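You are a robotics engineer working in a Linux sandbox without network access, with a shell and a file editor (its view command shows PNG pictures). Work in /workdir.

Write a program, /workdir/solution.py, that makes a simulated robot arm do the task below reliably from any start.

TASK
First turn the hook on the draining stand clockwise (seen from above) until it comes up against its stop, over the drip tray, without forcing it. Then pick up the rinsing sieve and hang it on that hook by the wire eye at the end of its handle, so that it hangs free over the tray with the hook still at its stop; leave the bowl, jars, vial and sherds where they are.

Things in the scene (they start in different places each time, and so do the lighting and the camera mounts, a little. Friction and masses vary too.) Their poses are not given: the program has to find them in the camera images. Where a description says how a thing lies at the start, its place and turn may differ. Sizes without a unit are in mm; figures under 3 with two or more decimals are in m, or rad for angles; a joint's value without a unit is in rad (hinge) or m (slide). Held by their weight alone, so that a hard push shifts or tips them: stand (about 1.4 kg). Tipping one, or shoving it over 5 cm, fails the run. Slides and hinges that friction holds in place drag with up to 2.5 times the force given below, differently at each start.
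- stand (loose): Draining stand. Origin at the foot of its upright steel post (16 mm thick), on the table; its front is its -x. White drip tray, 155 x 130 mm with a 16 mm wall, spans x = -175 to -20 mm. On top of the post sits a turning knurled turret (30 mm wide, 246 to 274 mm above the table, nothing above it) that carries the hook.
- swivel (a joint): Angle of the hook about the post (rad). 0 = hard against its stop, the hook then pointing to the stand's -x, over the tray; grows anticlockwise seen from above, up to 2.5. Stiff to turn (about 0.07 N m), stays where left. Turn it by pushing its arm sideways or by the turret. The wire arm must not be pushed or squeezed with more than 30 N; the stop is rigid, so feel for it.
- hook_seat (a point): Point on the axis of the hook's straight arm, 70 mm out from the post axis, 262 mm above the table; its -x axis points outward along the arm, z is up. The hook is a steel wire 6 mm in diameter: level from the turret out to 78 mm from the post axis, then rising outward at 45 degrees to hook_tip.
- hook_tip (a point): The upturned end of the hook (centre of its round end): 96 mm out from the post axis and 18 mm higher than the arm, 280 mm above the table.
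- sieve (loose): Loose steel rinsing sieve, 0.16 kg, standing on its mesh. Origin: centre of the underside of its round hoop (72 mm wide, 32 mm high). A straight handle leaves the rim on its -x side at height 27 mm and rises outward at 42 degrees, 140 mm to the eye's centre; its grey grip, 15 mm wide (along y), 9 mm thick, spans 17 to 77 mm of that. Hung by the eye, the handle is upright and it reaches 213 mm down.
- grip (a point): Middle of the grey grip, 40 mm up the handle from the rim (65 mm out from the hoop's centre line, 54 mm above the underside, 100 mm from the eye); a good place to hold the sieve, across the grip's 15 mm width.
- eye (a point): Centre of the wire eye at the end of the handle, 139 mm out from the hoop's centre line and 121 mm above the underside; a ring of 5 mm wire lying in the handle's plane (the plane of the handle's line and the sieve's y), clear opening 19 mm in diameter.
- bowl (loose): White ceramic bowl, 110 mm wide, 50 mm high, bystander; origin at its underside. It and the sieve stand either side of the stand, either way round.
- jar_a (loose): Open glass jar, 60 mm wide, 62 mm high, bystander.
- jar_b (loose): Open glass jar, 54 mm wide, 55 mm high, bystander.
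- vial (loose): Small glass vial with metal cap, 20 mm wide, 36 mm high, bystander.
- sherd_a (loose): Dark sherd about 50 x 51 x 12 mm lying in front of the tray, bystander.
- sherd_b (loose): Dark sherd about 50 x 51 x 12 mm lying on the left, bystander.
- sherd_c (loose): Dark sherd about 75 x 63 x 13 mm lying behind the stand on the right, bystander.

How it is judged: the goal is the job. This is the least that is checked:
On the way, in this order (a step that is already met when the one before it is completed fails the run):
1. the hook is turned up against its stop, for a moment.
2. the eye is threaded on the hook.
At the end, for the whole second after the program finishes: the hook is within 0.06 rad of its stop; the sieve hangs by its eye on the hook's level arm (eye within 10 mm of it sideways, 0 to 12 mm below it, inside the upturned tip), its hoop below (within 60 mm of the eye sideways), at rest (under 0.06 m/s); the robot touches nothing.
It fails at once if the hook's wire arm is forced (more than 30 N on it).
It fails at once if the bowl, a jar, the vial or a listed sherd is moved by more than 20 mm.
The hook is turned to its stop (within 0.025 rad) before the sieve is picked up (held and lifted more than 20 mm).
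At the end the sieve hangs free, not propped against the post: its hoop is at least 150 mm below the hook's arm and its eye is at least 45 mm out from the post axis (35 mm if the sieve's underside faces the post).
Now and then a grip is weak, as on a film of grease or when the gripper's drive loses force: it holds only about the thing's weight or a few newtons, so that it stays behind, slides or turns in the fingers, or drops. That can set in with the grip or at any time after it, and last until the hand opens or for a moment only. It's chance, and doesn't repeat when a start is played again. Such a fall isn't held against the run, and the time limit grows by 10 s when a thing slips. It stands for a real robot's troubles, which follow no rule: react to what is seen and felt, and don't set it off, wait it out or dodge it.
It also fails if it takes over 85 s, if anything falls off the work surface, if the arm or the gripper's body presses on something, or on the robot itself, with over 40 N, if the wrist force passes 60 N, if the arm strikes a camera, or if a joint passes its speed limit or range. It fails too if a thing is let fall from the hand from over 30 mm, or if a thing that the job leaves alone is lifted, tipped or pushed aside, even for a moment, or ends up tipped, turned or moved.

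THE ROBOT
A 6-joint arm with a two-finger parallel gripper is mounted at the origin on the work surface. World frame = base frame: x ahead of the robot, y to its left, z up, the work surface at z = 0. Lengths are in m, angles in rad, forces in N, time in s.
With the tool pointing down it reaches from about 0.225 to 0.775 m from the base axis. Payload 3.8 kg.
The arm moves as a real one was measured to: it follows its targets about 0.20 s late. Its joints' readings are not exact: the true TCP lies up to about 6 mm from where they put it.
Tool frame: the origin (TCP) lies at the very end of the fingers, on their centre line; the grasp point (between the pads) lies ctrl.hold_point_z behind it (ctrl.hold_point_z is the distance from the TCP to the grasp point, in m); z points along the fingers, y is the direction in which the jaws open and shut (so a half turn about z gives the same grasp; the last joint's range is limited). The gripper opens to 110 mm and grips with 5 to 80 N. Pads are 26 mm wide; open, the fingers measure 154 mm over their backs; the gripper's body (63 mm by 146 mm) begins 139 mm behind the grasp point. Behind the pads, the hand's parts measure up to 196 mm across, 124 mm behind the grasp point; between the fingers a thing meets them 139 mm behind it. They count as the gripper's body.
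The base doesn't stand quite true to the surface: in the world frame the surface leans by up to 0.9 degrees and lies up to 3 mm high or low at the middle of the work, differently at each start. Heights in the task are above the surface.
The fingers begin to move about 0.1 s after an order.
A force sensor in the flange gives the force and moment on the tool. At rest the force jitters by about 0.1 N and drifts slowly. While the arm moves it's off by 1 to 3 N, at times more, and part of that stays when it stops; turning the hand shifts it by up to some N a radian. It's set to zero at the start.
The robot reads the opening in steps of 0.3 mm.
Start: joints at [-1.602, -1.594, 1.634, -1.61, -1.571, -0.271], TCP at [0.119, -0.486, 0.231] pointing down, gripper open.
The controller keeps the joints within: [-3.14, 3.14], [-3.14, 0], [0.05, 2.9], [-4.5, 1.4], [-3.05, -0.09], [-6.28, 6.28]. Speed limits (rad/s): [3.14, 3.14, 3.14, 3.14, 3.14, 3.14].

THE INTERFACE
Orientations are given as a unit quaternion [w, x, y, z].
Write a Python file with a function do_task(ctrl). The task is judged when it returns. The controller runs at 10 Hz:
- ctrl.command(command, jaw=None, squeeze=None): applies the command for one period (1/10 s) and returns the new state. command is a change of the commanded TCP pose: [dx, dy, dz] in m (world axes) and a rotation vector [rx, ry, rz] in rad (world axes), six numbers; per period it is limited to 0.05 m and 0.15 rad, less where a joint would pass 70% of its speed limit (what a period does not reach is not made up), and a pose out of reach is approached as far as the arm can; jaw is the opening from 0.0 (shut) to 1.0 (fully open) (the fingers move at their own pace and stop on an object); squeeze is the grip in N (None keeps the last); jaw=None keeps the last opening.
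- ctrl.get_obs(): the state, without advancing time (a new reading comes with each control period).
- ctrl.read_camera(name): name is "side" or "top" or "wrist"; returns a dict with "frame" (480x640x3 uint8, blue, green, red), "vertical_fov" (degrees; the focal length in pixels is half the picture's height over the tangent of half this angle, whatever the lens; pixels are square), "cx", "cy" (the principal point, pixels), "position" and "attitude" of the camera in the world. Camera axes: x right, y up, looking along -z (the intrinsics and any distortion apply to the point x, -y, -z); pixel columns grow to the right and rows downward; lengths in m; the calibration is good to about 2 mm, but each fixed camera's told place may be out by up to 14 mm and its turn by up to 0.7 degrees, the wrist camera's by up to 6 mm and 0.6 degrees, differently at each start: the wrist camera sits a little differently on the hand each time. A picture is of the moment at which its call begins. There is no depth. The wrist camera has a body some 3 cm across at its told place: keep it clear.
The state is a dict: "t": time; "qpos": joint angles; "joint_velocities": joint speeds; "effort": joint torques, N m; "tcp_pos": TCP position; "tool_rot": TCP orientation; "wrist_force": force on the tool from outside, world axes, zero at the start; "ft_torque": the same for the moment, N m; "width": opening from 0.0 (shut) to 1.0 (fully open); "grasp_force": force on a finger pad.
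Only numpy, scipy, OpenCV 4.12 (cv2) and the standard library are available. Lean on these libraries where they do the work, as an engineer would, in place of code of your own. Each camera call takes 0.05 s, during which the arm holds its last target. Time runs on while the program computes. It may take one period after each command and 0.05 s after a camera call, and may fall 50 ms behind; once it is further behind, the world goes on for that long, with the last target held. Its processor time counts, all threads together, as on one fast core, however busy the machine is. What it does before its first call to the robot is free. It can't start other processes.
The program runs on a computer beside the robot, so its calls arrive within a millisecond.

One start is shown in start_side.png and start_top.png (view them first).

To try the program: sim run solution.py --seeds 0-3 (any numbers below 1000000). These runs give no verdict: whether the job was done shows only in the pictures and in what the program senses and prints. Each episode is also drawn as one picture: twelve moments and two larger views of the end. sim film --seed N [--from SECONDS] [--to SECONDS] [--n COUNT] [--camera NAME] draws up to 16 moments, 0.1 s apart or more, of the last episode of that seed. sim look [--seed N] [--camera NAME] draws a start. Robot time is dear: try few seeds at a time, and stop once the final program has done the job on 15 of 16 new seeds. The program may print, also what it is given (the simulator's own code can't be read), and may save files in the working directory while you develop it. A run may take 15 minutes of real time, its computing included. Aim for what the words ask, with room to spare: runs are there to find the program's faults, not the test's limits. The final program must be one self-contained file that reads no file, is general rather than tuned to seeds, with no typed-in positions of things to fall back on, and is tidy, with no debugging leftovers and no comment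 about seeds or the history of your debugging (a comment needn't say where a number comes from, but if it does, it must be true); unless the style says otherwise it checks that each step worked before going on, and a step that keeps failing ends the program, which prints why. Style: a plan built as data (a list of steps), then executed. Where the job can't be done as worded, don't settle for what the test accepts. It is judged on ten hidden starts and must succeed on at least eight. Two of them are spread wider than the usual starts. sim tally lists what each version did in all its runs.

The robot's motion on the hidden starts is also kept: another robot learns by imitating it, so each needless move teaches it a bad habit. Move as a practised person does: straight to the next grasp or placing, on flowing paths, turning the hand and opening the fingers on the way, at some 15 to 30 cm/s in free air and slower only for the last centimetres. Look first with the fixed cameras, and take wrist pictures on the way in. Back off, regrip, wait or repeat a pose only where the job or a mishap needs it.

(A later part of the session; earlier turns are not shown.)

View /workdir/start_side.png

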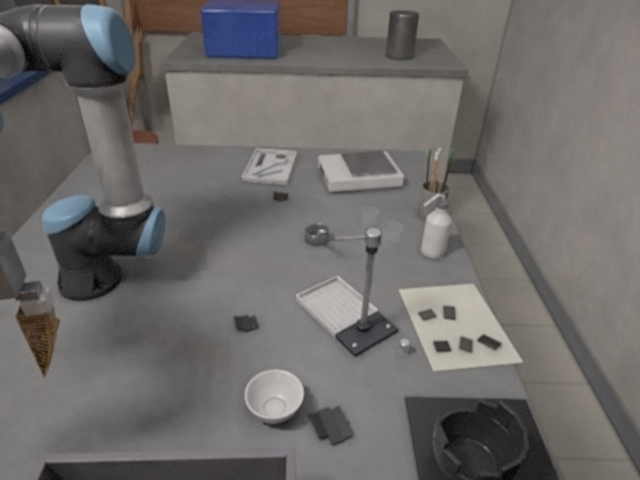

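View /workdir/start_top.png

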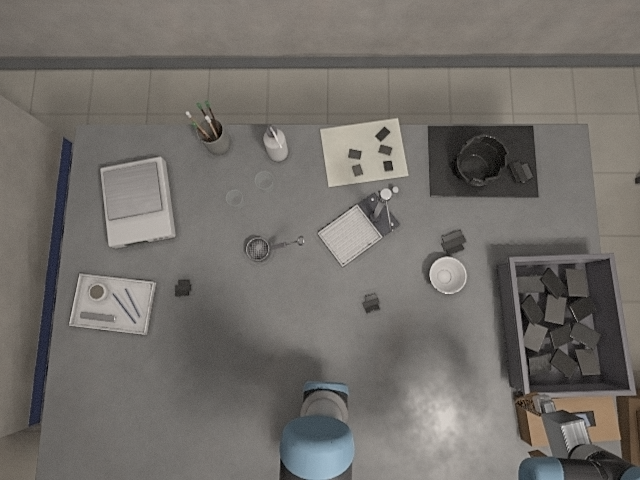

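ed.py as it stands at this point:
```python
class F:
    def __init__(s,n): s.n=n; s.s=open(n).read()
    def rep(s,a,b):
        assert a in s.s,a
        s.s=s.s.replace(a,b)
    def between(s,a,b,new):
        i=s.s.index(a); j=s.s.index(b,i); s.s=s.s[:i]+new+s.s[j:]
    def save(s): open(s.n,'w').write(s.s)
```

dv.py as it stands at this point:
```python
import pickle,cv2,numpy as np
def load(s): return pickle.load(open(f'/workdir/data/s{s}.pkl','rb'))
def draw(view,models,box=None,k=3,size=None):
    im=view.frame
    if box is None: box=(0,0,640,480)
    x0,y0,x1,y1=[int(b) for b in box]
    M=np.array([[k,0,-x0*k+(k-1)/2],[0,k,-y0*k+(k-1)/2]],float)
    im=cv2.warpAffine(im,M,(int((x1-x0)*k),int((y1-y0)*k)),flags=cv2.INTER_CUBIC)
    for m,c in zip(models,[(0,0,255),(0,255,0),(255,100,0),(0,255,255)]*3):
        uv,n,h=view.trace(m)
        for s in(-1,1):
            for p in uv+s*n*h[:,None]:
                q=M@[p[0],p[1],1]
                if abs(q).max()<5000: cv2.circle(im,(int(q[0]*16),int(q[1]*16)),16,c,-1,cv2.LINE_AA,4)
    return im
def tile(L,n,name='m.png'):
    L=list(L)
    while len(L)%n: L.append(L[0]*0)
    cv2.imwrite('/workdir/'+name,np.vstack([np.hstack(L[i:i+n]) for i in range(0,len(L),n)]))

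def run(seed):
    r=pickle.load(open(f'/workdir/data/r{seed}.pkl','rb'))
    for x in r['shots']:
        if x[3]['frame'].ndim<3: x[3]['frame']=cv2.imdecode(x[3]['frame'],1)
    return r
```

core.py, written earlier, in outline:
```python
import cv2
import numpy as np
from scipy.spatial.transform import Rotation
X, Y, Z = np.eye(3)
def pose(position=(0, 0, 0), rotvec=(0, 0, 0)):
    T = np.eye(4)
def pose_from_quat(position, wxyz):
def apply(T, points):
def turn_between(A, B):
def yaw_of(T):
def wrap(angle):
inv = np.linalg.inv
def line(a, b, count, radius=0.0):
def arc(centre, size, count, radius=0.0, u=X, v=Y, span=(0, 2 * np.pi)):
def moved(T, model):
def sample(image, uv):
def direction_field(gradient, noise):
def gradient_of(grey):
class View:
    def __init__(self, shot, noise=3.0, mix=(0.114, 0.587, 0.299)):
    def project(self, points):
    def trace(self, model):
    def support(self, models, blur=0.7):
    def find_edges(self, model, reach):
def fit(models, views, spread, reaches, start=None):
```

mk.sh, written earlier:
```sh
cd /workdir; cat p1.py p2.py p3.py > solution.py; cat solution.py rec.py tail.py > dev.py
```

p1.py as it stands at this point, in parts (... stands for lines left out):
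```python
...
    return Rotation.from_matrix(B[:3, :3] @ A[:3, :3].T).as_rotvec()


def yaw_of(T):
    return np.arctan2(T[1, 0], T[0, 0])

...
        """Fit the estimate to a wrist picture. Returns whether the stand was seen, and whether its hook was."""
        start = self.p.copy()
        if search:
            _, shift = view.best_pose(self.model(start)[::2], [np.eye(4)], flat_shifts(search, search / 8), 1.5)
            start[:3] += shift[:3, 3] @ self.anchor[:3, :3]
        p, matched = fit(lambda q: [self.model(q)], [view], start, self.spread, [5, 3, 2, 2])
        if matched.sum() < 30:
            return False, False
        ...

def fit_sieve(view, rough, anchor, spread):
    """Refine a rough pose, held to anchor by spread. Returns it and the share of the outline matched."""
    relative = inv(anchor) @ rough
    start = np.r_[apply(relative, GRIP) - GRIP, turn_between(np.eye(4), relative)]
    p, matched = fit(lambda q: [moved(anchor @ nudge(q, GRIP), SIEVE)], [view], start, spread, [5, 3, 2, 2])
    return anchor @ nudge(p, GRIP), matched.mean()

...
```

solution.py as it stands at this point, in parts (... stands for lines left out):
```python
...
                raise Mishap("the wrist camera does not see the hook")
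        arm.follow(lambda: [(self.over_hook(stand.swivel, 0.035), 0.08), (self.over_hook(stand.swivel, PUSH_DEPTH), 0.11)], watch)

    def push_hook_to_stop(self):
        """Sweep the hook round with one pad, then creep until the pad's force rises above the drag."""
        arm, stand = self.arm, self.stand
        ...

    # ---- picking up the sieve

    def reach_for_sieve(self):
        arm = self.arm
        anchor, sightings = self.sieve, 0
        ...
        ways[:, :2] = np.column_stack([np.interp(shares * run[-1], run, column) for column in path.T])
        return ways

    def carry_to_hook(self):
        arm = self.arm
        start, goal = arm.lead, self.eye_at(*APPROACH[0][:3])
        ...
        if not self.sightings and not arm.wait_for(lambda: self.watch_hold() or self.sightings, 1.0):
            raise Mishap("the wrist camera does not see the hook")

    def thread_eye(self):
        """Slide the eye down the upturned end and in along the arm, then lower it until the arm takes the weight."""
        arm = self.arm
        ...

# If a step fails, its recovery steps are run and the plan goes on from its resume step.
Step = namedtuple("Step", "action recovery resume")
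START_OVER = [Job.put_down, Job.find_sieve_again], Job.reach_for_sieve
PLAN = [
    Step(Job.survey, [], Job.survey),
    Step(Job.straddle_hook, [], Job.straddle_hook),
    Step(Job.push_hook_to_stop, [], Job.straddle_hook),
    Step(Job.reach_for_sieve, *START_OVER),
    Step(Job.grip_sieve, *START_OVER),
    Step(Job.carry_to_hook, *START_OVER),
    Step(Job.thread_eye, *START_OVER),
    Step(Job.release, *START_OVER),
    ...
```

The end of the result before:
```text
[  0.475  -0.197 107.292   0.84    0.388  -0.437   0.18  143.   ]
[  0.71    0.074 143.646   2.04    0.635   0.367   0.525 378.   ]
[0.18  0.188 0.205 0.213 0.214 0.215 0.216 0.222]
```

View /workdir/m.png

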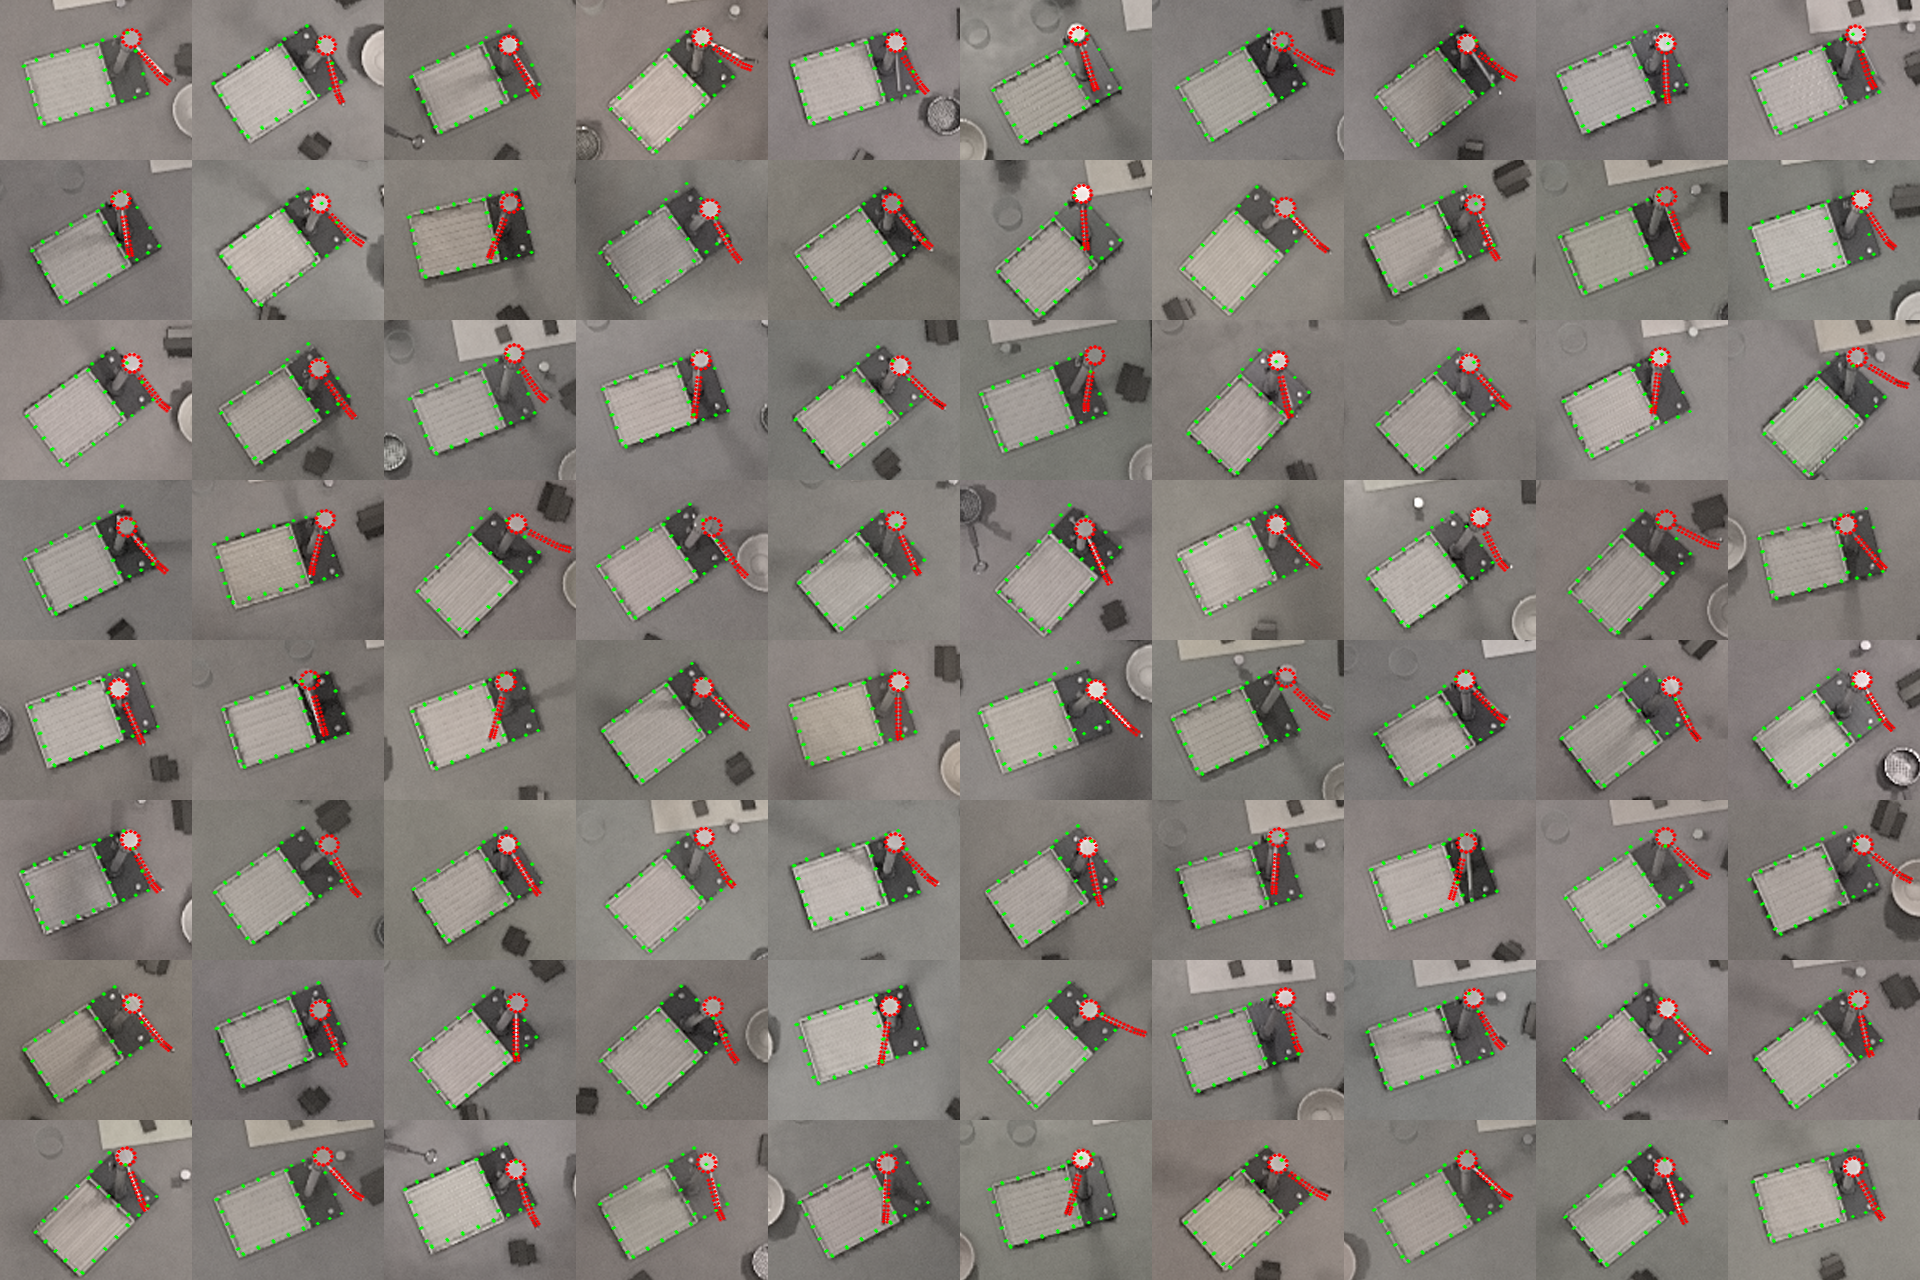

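```bash
cd /workdir; python3 - <<'E'
from ed import F
f=F('p1.py')
f.rep("""            _, shift = view.best_pose(self.model(start)[::2], [np.eye(4)], flat_shifts(search, search / 8), 1.5)
            start[:3] += shift[:3, 3] @ self.anchor[:3, :3]
""","""            frame = self.frame()
            turned = [frame @ pose(rotvec=angle * Z) for angle in steps(4 * search, 0.04)]
            _, rough = view.best_pose(moved(inv(frame), self.model(start)[::2]), turned, flat_shifts(search, search / 8), 1.5)
            start[:6] = nudge_between(self.anchor, rough, ARM_HEIGHT * Z)
""")
f.rep("def yaw_of(",'''def nudge_between(A, B, pivot):
    """The p for which A @ nudge(p, pivot) is B."""
    relative = inv(A) @ B
    return np.r_[apply(relative, pivot) - pivot, turn_between(np.eye(4), relative)]


def yaw_of(''')
f.rep("""    relative = inv(anchor) @ rough
    start = np.r_[apply(relative, GRIP) - GRIP, turn_between(np.eye(4), relative)]
""","""    start = nudge_between(anchor, rough, GRIP)
""")
f.save()
E
sh mk.sh; cat > syn.py <<'E'
import solution as S, sys
from solution import *
from dv import load
np.set_printoptions(precision=3,suppress=True,linewidth=190)
O=load(0)['obs']
LIM=np.array([[-3.14,3.14],[-3.14,0],[.05,2.9],[-4.5,1.4],[-3.05,-.09],[-6.28,6.28]])
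class C:
    hold_point_z=.0189
    def __init__(s): s.q=O['qpos'].copy(); s.qc=s.q.copy(); s.qp=s.q.copy(); s.T=kinematics(s.q)[0]; s.t=0; s.w=1; s.hist=[]; s.clip=0; s.g=0; s.M=np.zeros(3)
    def get_obs(s):
        T=kinematics(s.q)[0]
        return dict(t=s.t,qpos=s.q,tcp_pos=T[:3,3],tool_rot=Rotation.from_matrix(T[:3,:3]).as_quat(scalar_first=True),width=s.w,grasp_force=s.g,wrist_force=np.zeros(3),ft_torque=s.M)
    def command(s,c,jaw=None,squeeze=None):
        N=pose(s.T[:3,3]+c[:3],c[3:])@pose(rotvec=Rotation.from_matrix(s.T[:3,:3]).as_rotvec()); q=s.qc.copy()
        for _ in range(6):
            T,J=kinematics(q); q=np.clip(q+joint_change(J,change(T,N)),*LIM.T)
        d=q-s.qc; k=min(1,.22/max(abs(d).max(),1e-9)); s.qp=s.qc; s.qc=s.qc+k*d; s.T=kinematics(s.qc)[0]
        s.clip+=norm(change(s.T,N)[:3]); s.q=s.q+.53*((s.qp*.75+s.qc*.25)-s.q); s.t+=.1
        s.w=max(jaw,.112) if jaw is not None else s.w; s.g=45 if jaw==0 else 0
        j=s.job
        if s.phase=='push_hook_to_stop':
            x,y,_=apply(inv(j.stand.hook_frame(0)),kinematics(s.q)[0][:3,3]); s.g=.5 if np.arctan2(y,x)+.197>-.03 else 1.8
        if s.phase=='thread_eye' and j.eye_by_hook()[2]<-.007: s.M=-kinematics(s.q)[0][:3,1]
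        s.hist.append((s.phase,s.q.copy(),None if j.held is None else j.held.copy(),s.w*.11)); return s.get_obs()
class V:
    def best_pose(s,m,poses,*a): return 1,poses[len(poses)//2]
    def hide(s,*a): pass
Arm.look=lambda a:(V(),a.tool); Stand.track=lambda *a:(True,True); Stand.vote_swivel=lambda *a:None
S.fit_sieve=lambda v,r,*a:(r,1); S.hide_sieve=lambda *a:None; Job.see_hold=lambda j:(V(),j.arm.tool)
from core import View as V0
CAM=inv(pose_from_quat(O['tcp_pos'],O['tool_rot']))@V0(load(0)['wrist']).camera
def frames(q):
    T=pose(rotvec=np.pi*Z);F=[]
    for a,l in zip(q,LINKS): T=T@pose(rotvec=a*Z)@l; F.append(T)
    return F
rng=np.random.default_rng(int(sys.argv[1])); rows=[]
for n in range(int(sys.argv[2])):
    post=np.r_[rng.uniform(.42,.75),rng.uniform(-.24,.12),0]; front=np.radians(rng.uniform(95,155)); sw=rng.uniform(.7,2.3)
    A=pose(post,(front-np.pi)*Z)
    while True:
        sv=pose((rng.uniform(.33,.68),rng.choice([-1,1])*rng.uniform(.1,.48),0),rng.uniform(-np.pi,np.pi)*Z)
        l=apply(inv(A)@sv,[HOOP,GRIP,EYE])
        if norm(apply(sv,GRIP)[:2])<.76 and all(np.hypot(max(abs(x+.0625)-.1125,0),max(abs(y)-.065,0))>d for (x,y,_),d in zip(l,(.055,.04,.02))): break
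    c=C(); j=Job(c); c.job=j; j.arm.camera=CAM; j.stand=Stand(A); j.stand.p[6]=sw; j.front_yaw=front; j.sieve=sv; err=''
    try:
        for st in PLAN[1:8]: c.phase=st.action.__name__; st.action(j)
    except Mishap as e: err=f'{c.phase}: {e}'
    Q=np.array([h[1] for h in c.hist]); lim=np.minimum(Q-LIM[:,0],LIM[:,1]-Q).min(0)
    parts=j.stand.model(np.zeros(7))[len(BASE):]; hc=sc=ac=base=1; low=1
    for ph,q,held,w in c.hist:
        T=kinematics(q)[0]; F=frames(q)
        if ph in('reach_for_sieve','carry_to_hook'): hc=min(hc,j.clearance(T,w)) if ph!='reach_for_sieve' or norm(T[:2,3]-apply(j.stand.hook_frame(0),.075*X)[:2])>.02 else hc
        if ph=='carry_to_hook':
            P=apply(T@held,SIEVE[:,:3]); sc=min(sc,(norm(P[:,None]-parts[:,:3],axis=-1)-parts[:,6]).min())
            base=min(base,norm(P[:,:2],axis=1).min(),norm(T[:2,3]))
            hp=apply(T@held,HOOP_CORNERS)
            if norm(hp.mean(0)[:2]-sv[:2,3])>.025: low=min(low,hp[:,2].min())
        for a,b in ((1,2),(2,3),(3,4)): ac=min(ac,distance_to_segment(parts[:,:3],F[a][:3,3],F[b][:3,3]).min()-.06)
    rows.append([c.t,c.clip,*lim,hc,sc,ac,base,low])
    if err or c.clip>.003 or lim.min()<.08 or hc<.015 or sc<.008 or ac<.02 or base<.2 or low<.05: print(n,err,post[:2],round(np.degrees(front)),round(sw,2),sv[:2,3],round(np.degrees(yaw_of(sv))),np.array(rows[-1]))
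R=np.array(rows); print('t clip lim*6 hand sieve arm base low');print(R.min(0));print(np.median(R,0));print(R.max(0))
E
for k in 1 2 3 4; do OMP_NUM_THREADS=1 python3 syn.py $k 70 > syn$k.txt 2>&1 & done; wait; cat syn?.txt
```

```text
6  [ 0.588 -0.056] 140 0.94 [ 0.617 -0.399] -111 [14.5    0.     1.539  0.961  0.528  1.339  0.879  4.404  0.036  0.034  0.168  0.318  0.043]
9  [0.686 0.107] 104 1.47 [ 0.643 -0.261] 32 [16.4    0.     1.539  0.915  0.694  2.494  0.613  4.362  0.037  0.031  0.081  0.5    0.04 ]
10  [0.428 0.002] 150 2.02 [ 0.64  -0.193] 97 [16.     0.     1.539  0.57   0.164  1.469  0.859  4.285  0.033  0.033  0.168  0.165  0.041]
11  [0.49  0.059] 99 2.02 [ 0.422 -0.26 ] -142 [15.9    0.     1.539  1.106  0.752  2.381  0.651  4.145  0.034  0.029  0.078  0.255  0.041]
14  [0.505 0.035] 137 0.91 [ 0.462 -0.353] -16 [15.2    0.     1.539  1.063  0.507  1.655  0.661  3.818  0.029  0.035  0.134  0.281  0.042]
15  [0.614 0.062] 139 1.28 [ 0.487 -0.24 ] -140 [14.7    0.     1.539  1.294  0.75   1.612  0.701  5.001  0.032  0.033  0.141  0.347  0.044]
16  [ 0.487 -0.138] 114 1.2 [ 0.532 -0.394] 105 [14.7    0.     1.539  0.985  0.552  1.745  0.637  5.099  0.031  0.03   0.127  0.265  0.041]
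18  [0.517 0.037] 127 0.94 [ 0.668 -0.253] -74 [16.     0.     1.539  1.025  0.679  1.941  0.607  3.941  0.031  0.029  0.112  0.254  0.041]
21  [0.486 0.116] 140 1.28 [ 0.336 -0.288] 170 [15.5    0.     1.539  0.992  0.575  1.824  0.621  5.011  0.031  0.029  0.12   0.238  0.042]
22  [0.514 0.029] 122 1.03 [ 0.647 -0.215] 180 [15.3    0.     1.539  0.916  0.736  2.071  0.599  4.775  0.032  0.031  0.104  0.276  0.04 ]
23  [0.507 0.066] 131 1.99 [ 0.551 -0.238] 94 [16.4    0.     1.539  1.087  0.642  1.905  0.611  4.846  0.034  0.03   0.114  0.283  0.041]
24  [ 0.429 -0.079] 117 1.46 [ 0.375 -0.314] -40 [15.2    0.     1.539  0.903  0.455  1.912  0.607  3.449  0.028  0.033  0.115  0.236  0.043]
28  [0.468 0.018] 112 0.91 [ 0.346 -0.173] 13 [14.1    0.     1.539  0.998  0.513  2.383  0.599  4.359  0.031  0.033  0.087  0.252  0.044]
29  [0.569 0.105] 152 1.97 [ 0.338 -0.237] -146 [15.2    0.     1.539  1.158  0.547  1.409  0.806  4.629  0.032  0.033  0.163  0.285  0.045]
30  [ 0.618 -0.146] 111 1.16 [ 0.364 -0.382] 54 [15.     0.     1.539  1.293  0.916  1.848  0.636  5.081  0.032  0.029  0.123  0.397  0.042]
32  [ 0.491 -0.091] 123 2.12 [ 0.352 -0.466] 91 [16.2    0.     1.539  0.979  0.491  1.654  0.661  4.562  0.028  0.03   0.135  0.254  0.041]
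33  [ 0.531 -0.192] 118 1.24 [ 0.636 -0.259] -150 [14.5    0.     1.539  0.951  0.563  1.49   0.745  5.263  0.027  0.03   0.052  0.306  0.04 ]
35  [0.431 0.051] 142 2.16 [ 0.565 -0.363] -121 [16.5    0.     1.539  0.672  0.346  1.71   0.646  4.388  0.032  0.03   0.134  0.172  0.04 ]
36 release: the arm does not get to its goal [ 0.428 -0.216] 153 1.73 [0.525 0.261] 27 [17.9    0.124  1.202  0.005  0.089  1.996  0.525  3.412  0.025  0.035  0.168  0.2    0.059]
37  [ 0.739 -0.075] 145 0.79 [ 0.465 -0.313] 43 [14.6    0.     1.539  1.11   0.796  1.334  1.029  4.847  0.035  0.033  0.168  0.457  0.044]
38  [ 0.503 -0.096] 152 1.74 [ 0.378 -0.474] -179 [15.1    0.     1.539  0.769  0.189  1.255  1.37   4.446  0.033  0.034  0.168  0.236  0.043]
41  [ 0.5   -0.062] 126 1.47 [ 0.519 -0.181] 100 [14.1    0.     1.539  1.028  0.497  1.645  0.664  5.196  0.034  0.033  0.095  0.262  0.044]
42  [0.512 0.089] 126 1.19 [ 0.391 -0.243] 44 [15.4    0.     1.539  1.128  0.751  2.134  0.598  4.72   0.03   0.029  0.1    0.303  0.042]
44  [0.46  0.108] 136 2.03 [ 0.455 -0.459] 112 [17.5    0.     1.539  0.922  0.581  1.972  0.603  4.763  0.034  0.033  0.11   0.235  0.038]
46  [ 0.631 -0.102] 154 1.35 [ 0.435 -0.409] -12 [15.7    0.     1.539  1.193  0.434  1.165  1.336  3.994  0.038  0.033  0.168  0.359  0.042]
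47  [ 0.51  -0.137] 152 2.24 [0.556 0.37 ] -102 [16.5    0.     1.539  0.824  0.191  1.246  1.417  3.94   0.025  0.031  0.168  0.283  0.043]
48  [ 0.526 -0.045] 119 1.26 [ 0.671 -0.165] 41 [14.6    0.     1.539  1.115  0.677  1.888  0.614  4.379  0.028  0.029  0.083  0.312  0.042]
51  [0.576 0.048] 134 1.6 [ 0.634 -0.175] -143 [15.1    0.     1.539  1.019  0.714  1.721  0.653  5.158  0.034  0.035  0.108  0.32   0.042]
54  [ 0.421 -0.182] 138 1.33 [ 0.431 -0.466] -85 [14.8    0.     1.539  0.561  0.097  1.428  1.332  3.634  0.031  0.034  0.107  0.179  0.044]
55  [0.656 0.107] 141 1.84 [ 0.642 -0.259] -85 [16.2    0.     1.539  1.094  0.885  1.655  0.702  4.116  0.034  0.034  0.14   0.392  0.043]
64  [ 0.491 -0.177] 99 0.82 [ 0.354 -0.417] 6 [14.1    0.     1.539  1.177  0.737  2.042  0.6    4.484  0.031  0.035  0.106  0.32   0.043]
69  [0.674 0.102] 109 0.96 [ 0.452 -0.131] 54 [15.5    0.     1.539  1.011  0.768  2.364  0.602  4.467  0.029  0.029  0.085  0.425  0.042]
t clip lim*6 hand sieve arm base low
[13.3    0.     1.202  0.005  0.089  1.157  0.525  1.633  0.025  0.029  0.044  0.165  0.038]
[15.1    0.     1.539  1.08   0.599  1.655  0.701  4.384  0.031  0.032  0.132  0.343  0.056]
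[17.9    0.124  1.539  1.395  1.059  2.494  1.417  5.484  0.039  0.036  0.168  0.582  0.111]
2  [0.629 0.108] 136 1.33 [ 0.396 -0.294] 141 [16.     0.     1.539  1.299  0.894  1.79   0.65   5.132  0.037  0.029  0.127  0.362  0.041]
6  [0.716 0.061] 118 2.26 [ 0.537 -0.255] -109 [16.4    0.     1.539  1.046  0.684  2.218  0.603  4.486  0.038  0.034  0.105  0.444  0.043]
12  [ 0.52  -0.019] 112 2.16 [ 0.667 -0.123] -105 [16.9    0.     1.539  1.049  0.739  2.19   0.598  4.671  0.032  0.03   0.057  0.271  0.04 ]
13  [0.606 0.037] 99 1.0 [ 0.49  -0.443] 132 [16.8    0.     1.539  0.959  0.972  2.583  0.62   4.306  0.03   0.033  0.08   0.397  0.038]
18  [0.574 0.055] 102 2.25 [ 0.456 -0.133] -11 [15.4    0.     1.539  1.178  0.668  2.371  0.618  3.579  0.027  0.033  0.08   0.321  0.044]
20  [0.608 0.106] 138 1.88 [ 0.433 -0.347] 163 [16.6    0.     1.539  1.2    0.82   1.745  0.656  4.988  0.034  0.03   0.129  0.354  0.041]
21  [ 0.471 -0.054] 136 1.49 [0.667 0.4  ] 82 [14.3    0.     1.539  0.927  0.329  1.481  0.749  4.279  0.03   0.033  0.138  0.3    0.045]
22  [ 0.72  -0.143] 138 1.08 [ 0.357 -0.383] -165 [14.3    0.     1.539  1.132  0.806  1.352  0.988  5.055  0.031  0.033  0.168  0.429  0.045]
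25  [0.642 0.024] 111 0.72 [ 0.642 -0.165] -125 [15.3    0.     1.539  1.043  0.819  2.33   0.598  4.661  0.031  0.034  0.083  0.387  0.043]
28  [ 0.626 -0.063] 110 1.54 [ 0.479 -0.35 ] 156 [15.3    0.     1.539  1.113  0.969  2.119  0.602  4.831  0.027  0.029  0.105  0.389  0.042]
31  [0.48  0.026] 106 1.18 [ 0.35  -0.387] -49 [15.7    0.     1.539  1.068  0.718  2.364  0.61   3.412  0.038  0.03   0.082  0.255  0.041]
34  [ 0.654 -0.116] 125 0.81 [ 0.439 -0.375] -142 [13.9    0.     1.539  1.248  0.843  1.579  0.736  4.787  0.03   0.033  0.148  0.39   0.045]
38  [ 0.689 -0.116] 117 1.09 [ 0.349 -0.423] 97 [15.7    0.     1.539  1.158  0.866  1.798  0.666  5.17   0.038  0.03   0.131  0.428  0.041]
39  [0.639 0.065] 135 1.06 [ 0.611 -0.24 ] 140 [15.4    0.     1.539  0.975  0.867  1.721  0.67   5.194  0.03   0.029  0.133  0.396  0.042]
50  [ 0.543 -0.146] 96 1.78 [ 0.53  -0.419] -119 [15.7    0.     1.539  1.088  0.817  2.249  0.598  4.439  0.037  0.029  0.096  0.305  0.042]
52  [ 0.448 -0.093] 102 1.42 [ 0.628 -0.166] 107 [14.9    0.     1.539  0.957  0.695  2.269  0.598  4.564  0.035  0.03   0.093  0.24   0.04 ]
57  [ 0.712 -0.02 ] 151 1.7 [ 0.654 -0.28 ] 26 [15.5    0.     1.539  1.079  0.711  1.29   1.057  4.265  0.034  0.033  0.168  0.448  0.044]
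59  [ 0.599 -0.206] 144 1.21 [ 0.431 -0.469] -145 [13.5    0.     1.539  1.129  0.427  1.167  1.315  4.74   0.032  0.032  0.168  0.354  0.046]
60  [0.564 0.002] 112 2.18 [ 0.38  -0.446] -140 [16.3    0.     1.539  1.222  0.819  2.252  0.598  4.592  0.036  0.03   0.095  0.307  0.04 ]
63  [0.629 0.042] 124 2.06 [ 0.573 -0.323] 56 [16.5    0.     1.539  1.113  0.965  1.961  0.616  4.936  0.037  0.03   0.115  0.41   0.041]
65  [0.478 0.06 ] 126 0.79 [ 0.404 -0.39 ] -48 [15.9    0.     1.539  1.069  0.668  2.102  0.598  3.338  0.028  0.03   0.102  0.279  0.041]
66  [0.467 0.101] 126 0.81 [ 0.671 -0.357] -21 [15.8    0.     1.538  1.027  0.737  2.249  0.598  3.461  0.028  0.032  0.094  0.288  0.039]
t clip lim*6 hand sieve arm base low
[13.1    0.     1.538  0.827  0.178  0.729  0.598  1.072  0.024  0.029  0.051  0.24   0.038]
[15.35   0.     1.539  1.086  0.745  1.794  0.653  4.433  0.031  0.032  0.111  0.382  0.06 ]
[17.     0.     1.539  1.404  1.03   2.584  1.413  5.492  0.038  0.036  0.168  0.588  0.112]
0  [ 0.448 -0.155] 143 1.63 [ 0.511 -0.323] 86 [14.5    0.     1.539  0.625  0.121  1.365  1.38   4.515  0.033  0.034  0.116  0.2    0.043]
2  [ 0.518 -0.127] 149 1.64 [0.656 0.339] -73 [15.4    0.     1.539  0.893  0.235  1.214  1.338  4.573  0.025  0.035  0.168  0.296  0.043]
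3  [0.665 0.02 ] 108 2.03 [ 0.56  -0.359] 115 [16.7    0.     1.539  0.968  0.874  2.414  0.598  4.618  0.037  0.031  0.092  0.448  0.04 ]
7  [0.476 0.107] 132 1.67 [ 0.405 -0.426] -134 [16.5    0.     1.539  0.951  0.661  2.058  0.599  4.554  0.028  0.031  0.105  0.23   0.04 ]
8  [ 0.518 -0.063] 146 2.24 [ 0.578 -0.307] 74 [15.6    0.     1.539  0.916  0.302  1.267  1.015  4.148  0.029  0.034  0.168  0.257  0.043]
9  [0.437 0.005] 117 1.64 [ 0.564 -0.354] 8 [15.6    0.     1.539  0.936  0.624  2.232  0.598  4.129  0.036  0.031  0.095  0.241  0.04 ]
12  [ 0.55  -0.114] 116 1.47 [ 0.363 -0.45 ] 23 [15.3    0.     1.539  1.222  0.694  1.76   0.64   4.776  0.031  0.029  0.126  0.332  0.041]
13  [0.665 0.101] 146 1.89 [ 0.441 -0.335] 30 [16.6    0.     1.539  1.217  0.832  1.531  0.768  4.671  0.032  0.029  0.154  0.396  0.041]
14  [ 0.454 -0.081] 118 1.83 [ 0.361 -0.295] -34 [15.5    0.     1.539  0.98   0.487  1.841  0.616  3.576  0.03   0.033  0.12   0.254  0.043]
17 push_hook_to_stop: the arm does not get to its goal [ 0.75  -0.188] 127 2.11 [ 0.349 -0.324] -117 [8.5   0.245 1.539 0.499 0.055 1.916 0.965 4.619 1.    1.    0.082 1.    1.   ]
18  [0.673 0.098] 127 0.71 [ 0.352 -0.422] -95 [16.3    0.     1.539  1.173  0.904  2.013  0.617  3.741  0.034  0.031  0.114  0.346  0.04 ]
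20  [0.583 0.042] 126 0.96 [ 0.485 -0.315] 167 [15.2    0.     1.539  1.15   0.832  1.921  0.615  4.972  0.033  0.029  0.115  0.339  0.041]
24  [0.538 0.019] 100 2.09 [ 0.637 -0.152] -138 [16.2    0.     1.539  1.031  0.816  2.538  0.619  4.297  0.037  0.03   0.079  0.304  0.041]
29  [ 0.635 -0.032] 137 1.52 [ 0.448 -0.451] -112 [15.3    0.     1.539  1.206  0.705  1.456  0.796  4.191  0.03   0.034  0.16   0.359  0.043]
30  [ 0.469 -0.236] 146 2.28 [0.54  0.412] -105 [17.3    0.     1.539  0.666  0.156  1.337  1.118  3.806  0.026  0.034  0.168  0.261  0.04 ]
31  [ 0.71  -0.073] 143 1.98 [ 0.649 -0.29 ] 39 [15.2    0.     1.539  1.017  0.619  1.333  0.989  4.528  0.038  0.033  0.168  0.454  0.045]
32  [ 0.605 -0.171] 125 2.18 [0.648 0.352] -62 [16.8    0.     1.539  0.921  0.673  1.431  0.812  4.482  0.03   0.03   0.163  0.445  0.041]
33  [ 0.465 -0.19 ] 143 2.23 [0.62  0.124] -103 [15.6    0.     1.539  0.746  0.153  1.299  1.448  3.951  0.025  0.033  0.168  0.258  0.045]
39  [ 0.501 -0.131] 111 1.87 [ 0.537 -0.444] 72 [15.5    0.     1.539  0.963  0.638  1.863  0.616  4.959  0.036  0.031  0.117  0.288  0.04 ]
41  [0.685 0.105] 100 0.81 [ 0.425 -0.178] 12 [15.9    0.     1.539  0.856  0.666  2.371  0.627  4.174  0.031  0.03   0.079  0.346  0.041]
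46  [ 0.469 -0.165] 138 1.34 [ 0.449 -0.47 ] 142 [14.7    0.     1.539  0.763  0.207  1.274  1.15   4.91   0.031  0.029  0.168  0.225  0.042]
49  [ 0.542 -0.063] 122 1.03 [ 0.346 -0.426] -58 [15.9    0.     1.539  1.22   0.647  1.74   0.643  3.275  0.034  0.034  0.127  0.329  0.04 ]
51  [ 0.609 -0.026] 130 2.14 [ 0.461 -0.405] 65 [16.4    0.     1.539  1.16   0.743  1.628  0.692  4.651  0.033  0.03   0.139  0.365  0.041]
55  [0.603 0.087] 137 1.15 [ 0.557 -0.145] 0 [15.3    0.     1.539  1.279  0.786  1.717  0.662  3.681  0.034  0.033  0.131  0.401  0.044]
61  [ 0.48  -0.013] 111 0.81 [ 0.68 -0.17] -133 [15.3    0.     1.539  0.938  0.692  2.285  0.598  4.561  0.033  0.031  0.092  0.24   0.039]
67  [0.468 0.105] 138 1.55 [ 0.36  -0.208] -121 [15.     0.     1.539  0.945  0.568  1.911  0.608  4.55   0.033  0.033  0.114  0.21   0.044]
t clip lim*6 hand sieve arm base low
[8.5   0.    1.539 0.499 0.055 1.16  0.598 1.304 0.024 0.028 0.049 0.2   0.039]
[15.2    0.     1.539  1.115  0.648  1.673  0.7    4.515  0.031  0.031  0.12   0.363  0.06 ]
[17.3    0.245  1.539  1.313  0.994  2.538  1.448  5.54   1.     1.     0.168  1.     1.   ]
0  [ 0.731 -0.056] 154 0.83 [ 0.543 -0.405] -117 [14.2    0.     1.539  1.085  0.704  1.252  1.182  4.437  0.03   0.033  0.168  0.452  0.045]
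1  [ 0.708 -0.044] 149 1.46 [ 0.481 -0.4  ] 174 [15.2    0.     1.539  1.062  0.702  1.286  1.059  5.03   0.029  0.034  0.168  0.433  0.043]
2  [0.542 0.109] 151 0.98 [ 0.543 -0.458] 60 [16.7    0.     1.539  0.961  0.521  1.466  0.757  5.153  0.026  0.032  0.155  0.296  0.039]
3  [ 0.464 -0.061] 125 1.5 [0.666 0.233] -99 [14.9    0.     1.539  0.928  0.448  1.73   0.638  5.106  0.03   0.033  0.122  0.331  0.045]
15  [ 0.54  -0.042] 146 1.25 [ 0.592 -0.326] 9 [14.9    0.     1.539  1.01   0.37   1.281  0.959  4.079  0.034  0.034  0.168  0.282  0.043]
18  [ 0.497 -0.047] 145 2.28 [ 0.577 -0.249] 90 [15.7    0.     1.539  0.854  0.282  1.318  0.934  4.133  0.025  0.034  0.154  0.236  0.043]
20  [0.627 0.079] 120 1.21 [ 0.46  -0.207] -8 [15.2    0.     1.539  1.219  0.744  2.202  0.599  3.778  0.032  0.034  0.101  0.357  0.043]
21  [0.67  0.075] 133 1.96 [ 0.67  -0.132] 45 [15.4    0.     1.539  1.129  0.937  1.789  0.66   4.412  0.024  0.034  0.13   0.456  0.044]
23  [0.476 0.062] 113 1.33 [ 0.376 -0.386] 89 [16.4    0.     1.539  1.038  0.729  2.423  0.604  4.398  0.028  0.032  0.084  0.266  0.039]
24  [ 0.461 -0.016] 110 2.13 [ 0.377 -0.323] 140 [15.7    0.     1.539  0.959  0.693  2.307  0.598  4.533  0.031  0.03   0.091  0.234  0.041]
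25  [0.598 0.002] 144 1.83 [ 0.619 -0.446] 1 [16.1    0.     1.539  0.989  0.57   1.377  0.842  4.03   0.032  0.03   0.168  0.346  0.041]
28  [0.543 0.079] 126 2.21 [ 0.439 -0.457] 153 [17.5    0.     1.539  1.026  0.791  2.074  0.6    4.785  0.03   0.033  0.105  0.308  0.039]
31  [0.503 0.118] 120 1.73 [ 0.521 -0.278] 143 [16.5    0.     1.539  1.118  0.784  2.413  0.6    4.477  0.037  0.032  0.087  0.299  0.04 ]
33  [0.53  0.036] 140 2.18 [ 0.471 -0.259] -129 [15.2    0.     1.539  1.049  0.523  1.565  0.699  4.49   0.034  0.033  0.143  0.261  0.044]
35  [0.67  0.033] 132 2.04 [ 0.444 -0.444] 12 [17.     0.     1.539  1.216  0.916  1.715  0.682  4.449  0.031  0.031  0.135  0.418  0.04 ]
36  [0.661 0.093] 142 2.09 [ 0.526 -0.388] 164 [17.     0.     1.539  0.983  0.853  1.585  0.735  4.708  0.034  0.03   0.147  0.406  0.04 ]
38  [0.488 0.115] 123 1.4 [ 0.356 -0.264] 172 [15.7    0.     1.539  1.073  0.739  2.329  0.598  4.537  0.035  0.029  0.09   0.256  0.041]
39  [0.563 0.04 ] 151 0.7 [ 0.572 -0.293] 127 [15.     0.     1.539  1.012  0.46   1.326  0.887  5.634  0.037  0.029  0.168  0.302  0.042]
42  [0.477 0.091] 95 2.23 [ 0.543 -0.198] -121 [16.8    0.     1.539  1.097  0.747  2.429  0.693  4.018  0.031  0.03   0.079  0.253  0.041]
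44  [ 0.47 -0.  ] 100 1.74 [ 0.482 -0.291] 89 [15.6    0.     1.539  1.055  0.737  2.433  0.619  4.278  0.034  0.031  0.08   0.276  0.04 ]
45  [0.522 0.01 ] 150 1.88 [ 0.54  -0.439] -171 [16.1    0.     1.539  0.918  0.348  1.315  0.909  4.554  0.028  0.03   0.168  0.256  0.041]
50  [0.705 0.069] 140 1.97 [ 0.427 -0.321] 85 [16.7    0.     1.539  1.108  0.768  1.613  0.743  4.852  0.033  0.03   0.148  0.418  0.041]
51  [0.502 0.023] 143 1.53 [ 0.555 -0.243] -64 [15.9    0.     1.539  0.898  0.408  1.484  0.741  3.678  0.032  0.033  0.122  0.224  0.043]
52  [0.539 0.093] 151 0.8 [ 0.534 -0.175] 55 [14.4    0.     1.539  1.112  0.479  1.421  0.788  4.77   0.038  0.034  0.161  0.301  0.044]
55  [ 0.502 -0.146] 150 2.01 [0.536 0.273] -91 [15.7    0.     1.539  0.813  0.185  1.253  1.44   4.152  0.03   0.029  0.168  0.278  0.044]
57  [ 0.633 -0.075] 136 2.14 [ 0.364 -0.443] -50 [17.1    0.     1.539  1.24   0.673  1.406  0.838  3.416  0.033  0.034  0.167  0.385  0.04 ]
59  [0.618 0.011] 130 1.78 [ 0.389 -0.411] 48 [16.5    0.     1.539  1.289  0.802  1.705  0.668  5.067  0.028  0.03   0.133  0.362  0.04 ]
62  [0.525 0.105] 104 2.13 [ 0.526 -0.408] 30 [17.5    0.     1.539  1.14   0.856  2.478  0.638  4.201  0.033  0.033  0.078  0.349  0.038]
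63  [ 0.677 -0.104] 114 0.88 [ 0.375 -0.296] -37 [15.3    0.     1.539  1.183  0.673  1.911  0.634  3.487  0.033  0.033  0.121  0.33   0.043]
68  [ 0.676 -0.23 ] 149 1.56 [0.535 0.278] -73 [15.6    0.     1.539  1.043  0.574  1.185  1.442  4.678  0.03   0.03   0.168  0.422  0.043]
t clip lim*6 hand sieve arm base low
[12.8    0.     1.539  0.493  0.114  1.164  0.598  1.388  0.024  0.029  0.047  0.219  0.038]
[15.4    0.     1.539  1.082  0.63   1.588  0.737  4.444  0.031  0.032  0.14   0.38   0.055]
[17.5    0.     1.539  1.388  1.109  2.587  1.442  5.634  0.041  0.036  0.168  0.619  0.112]
```

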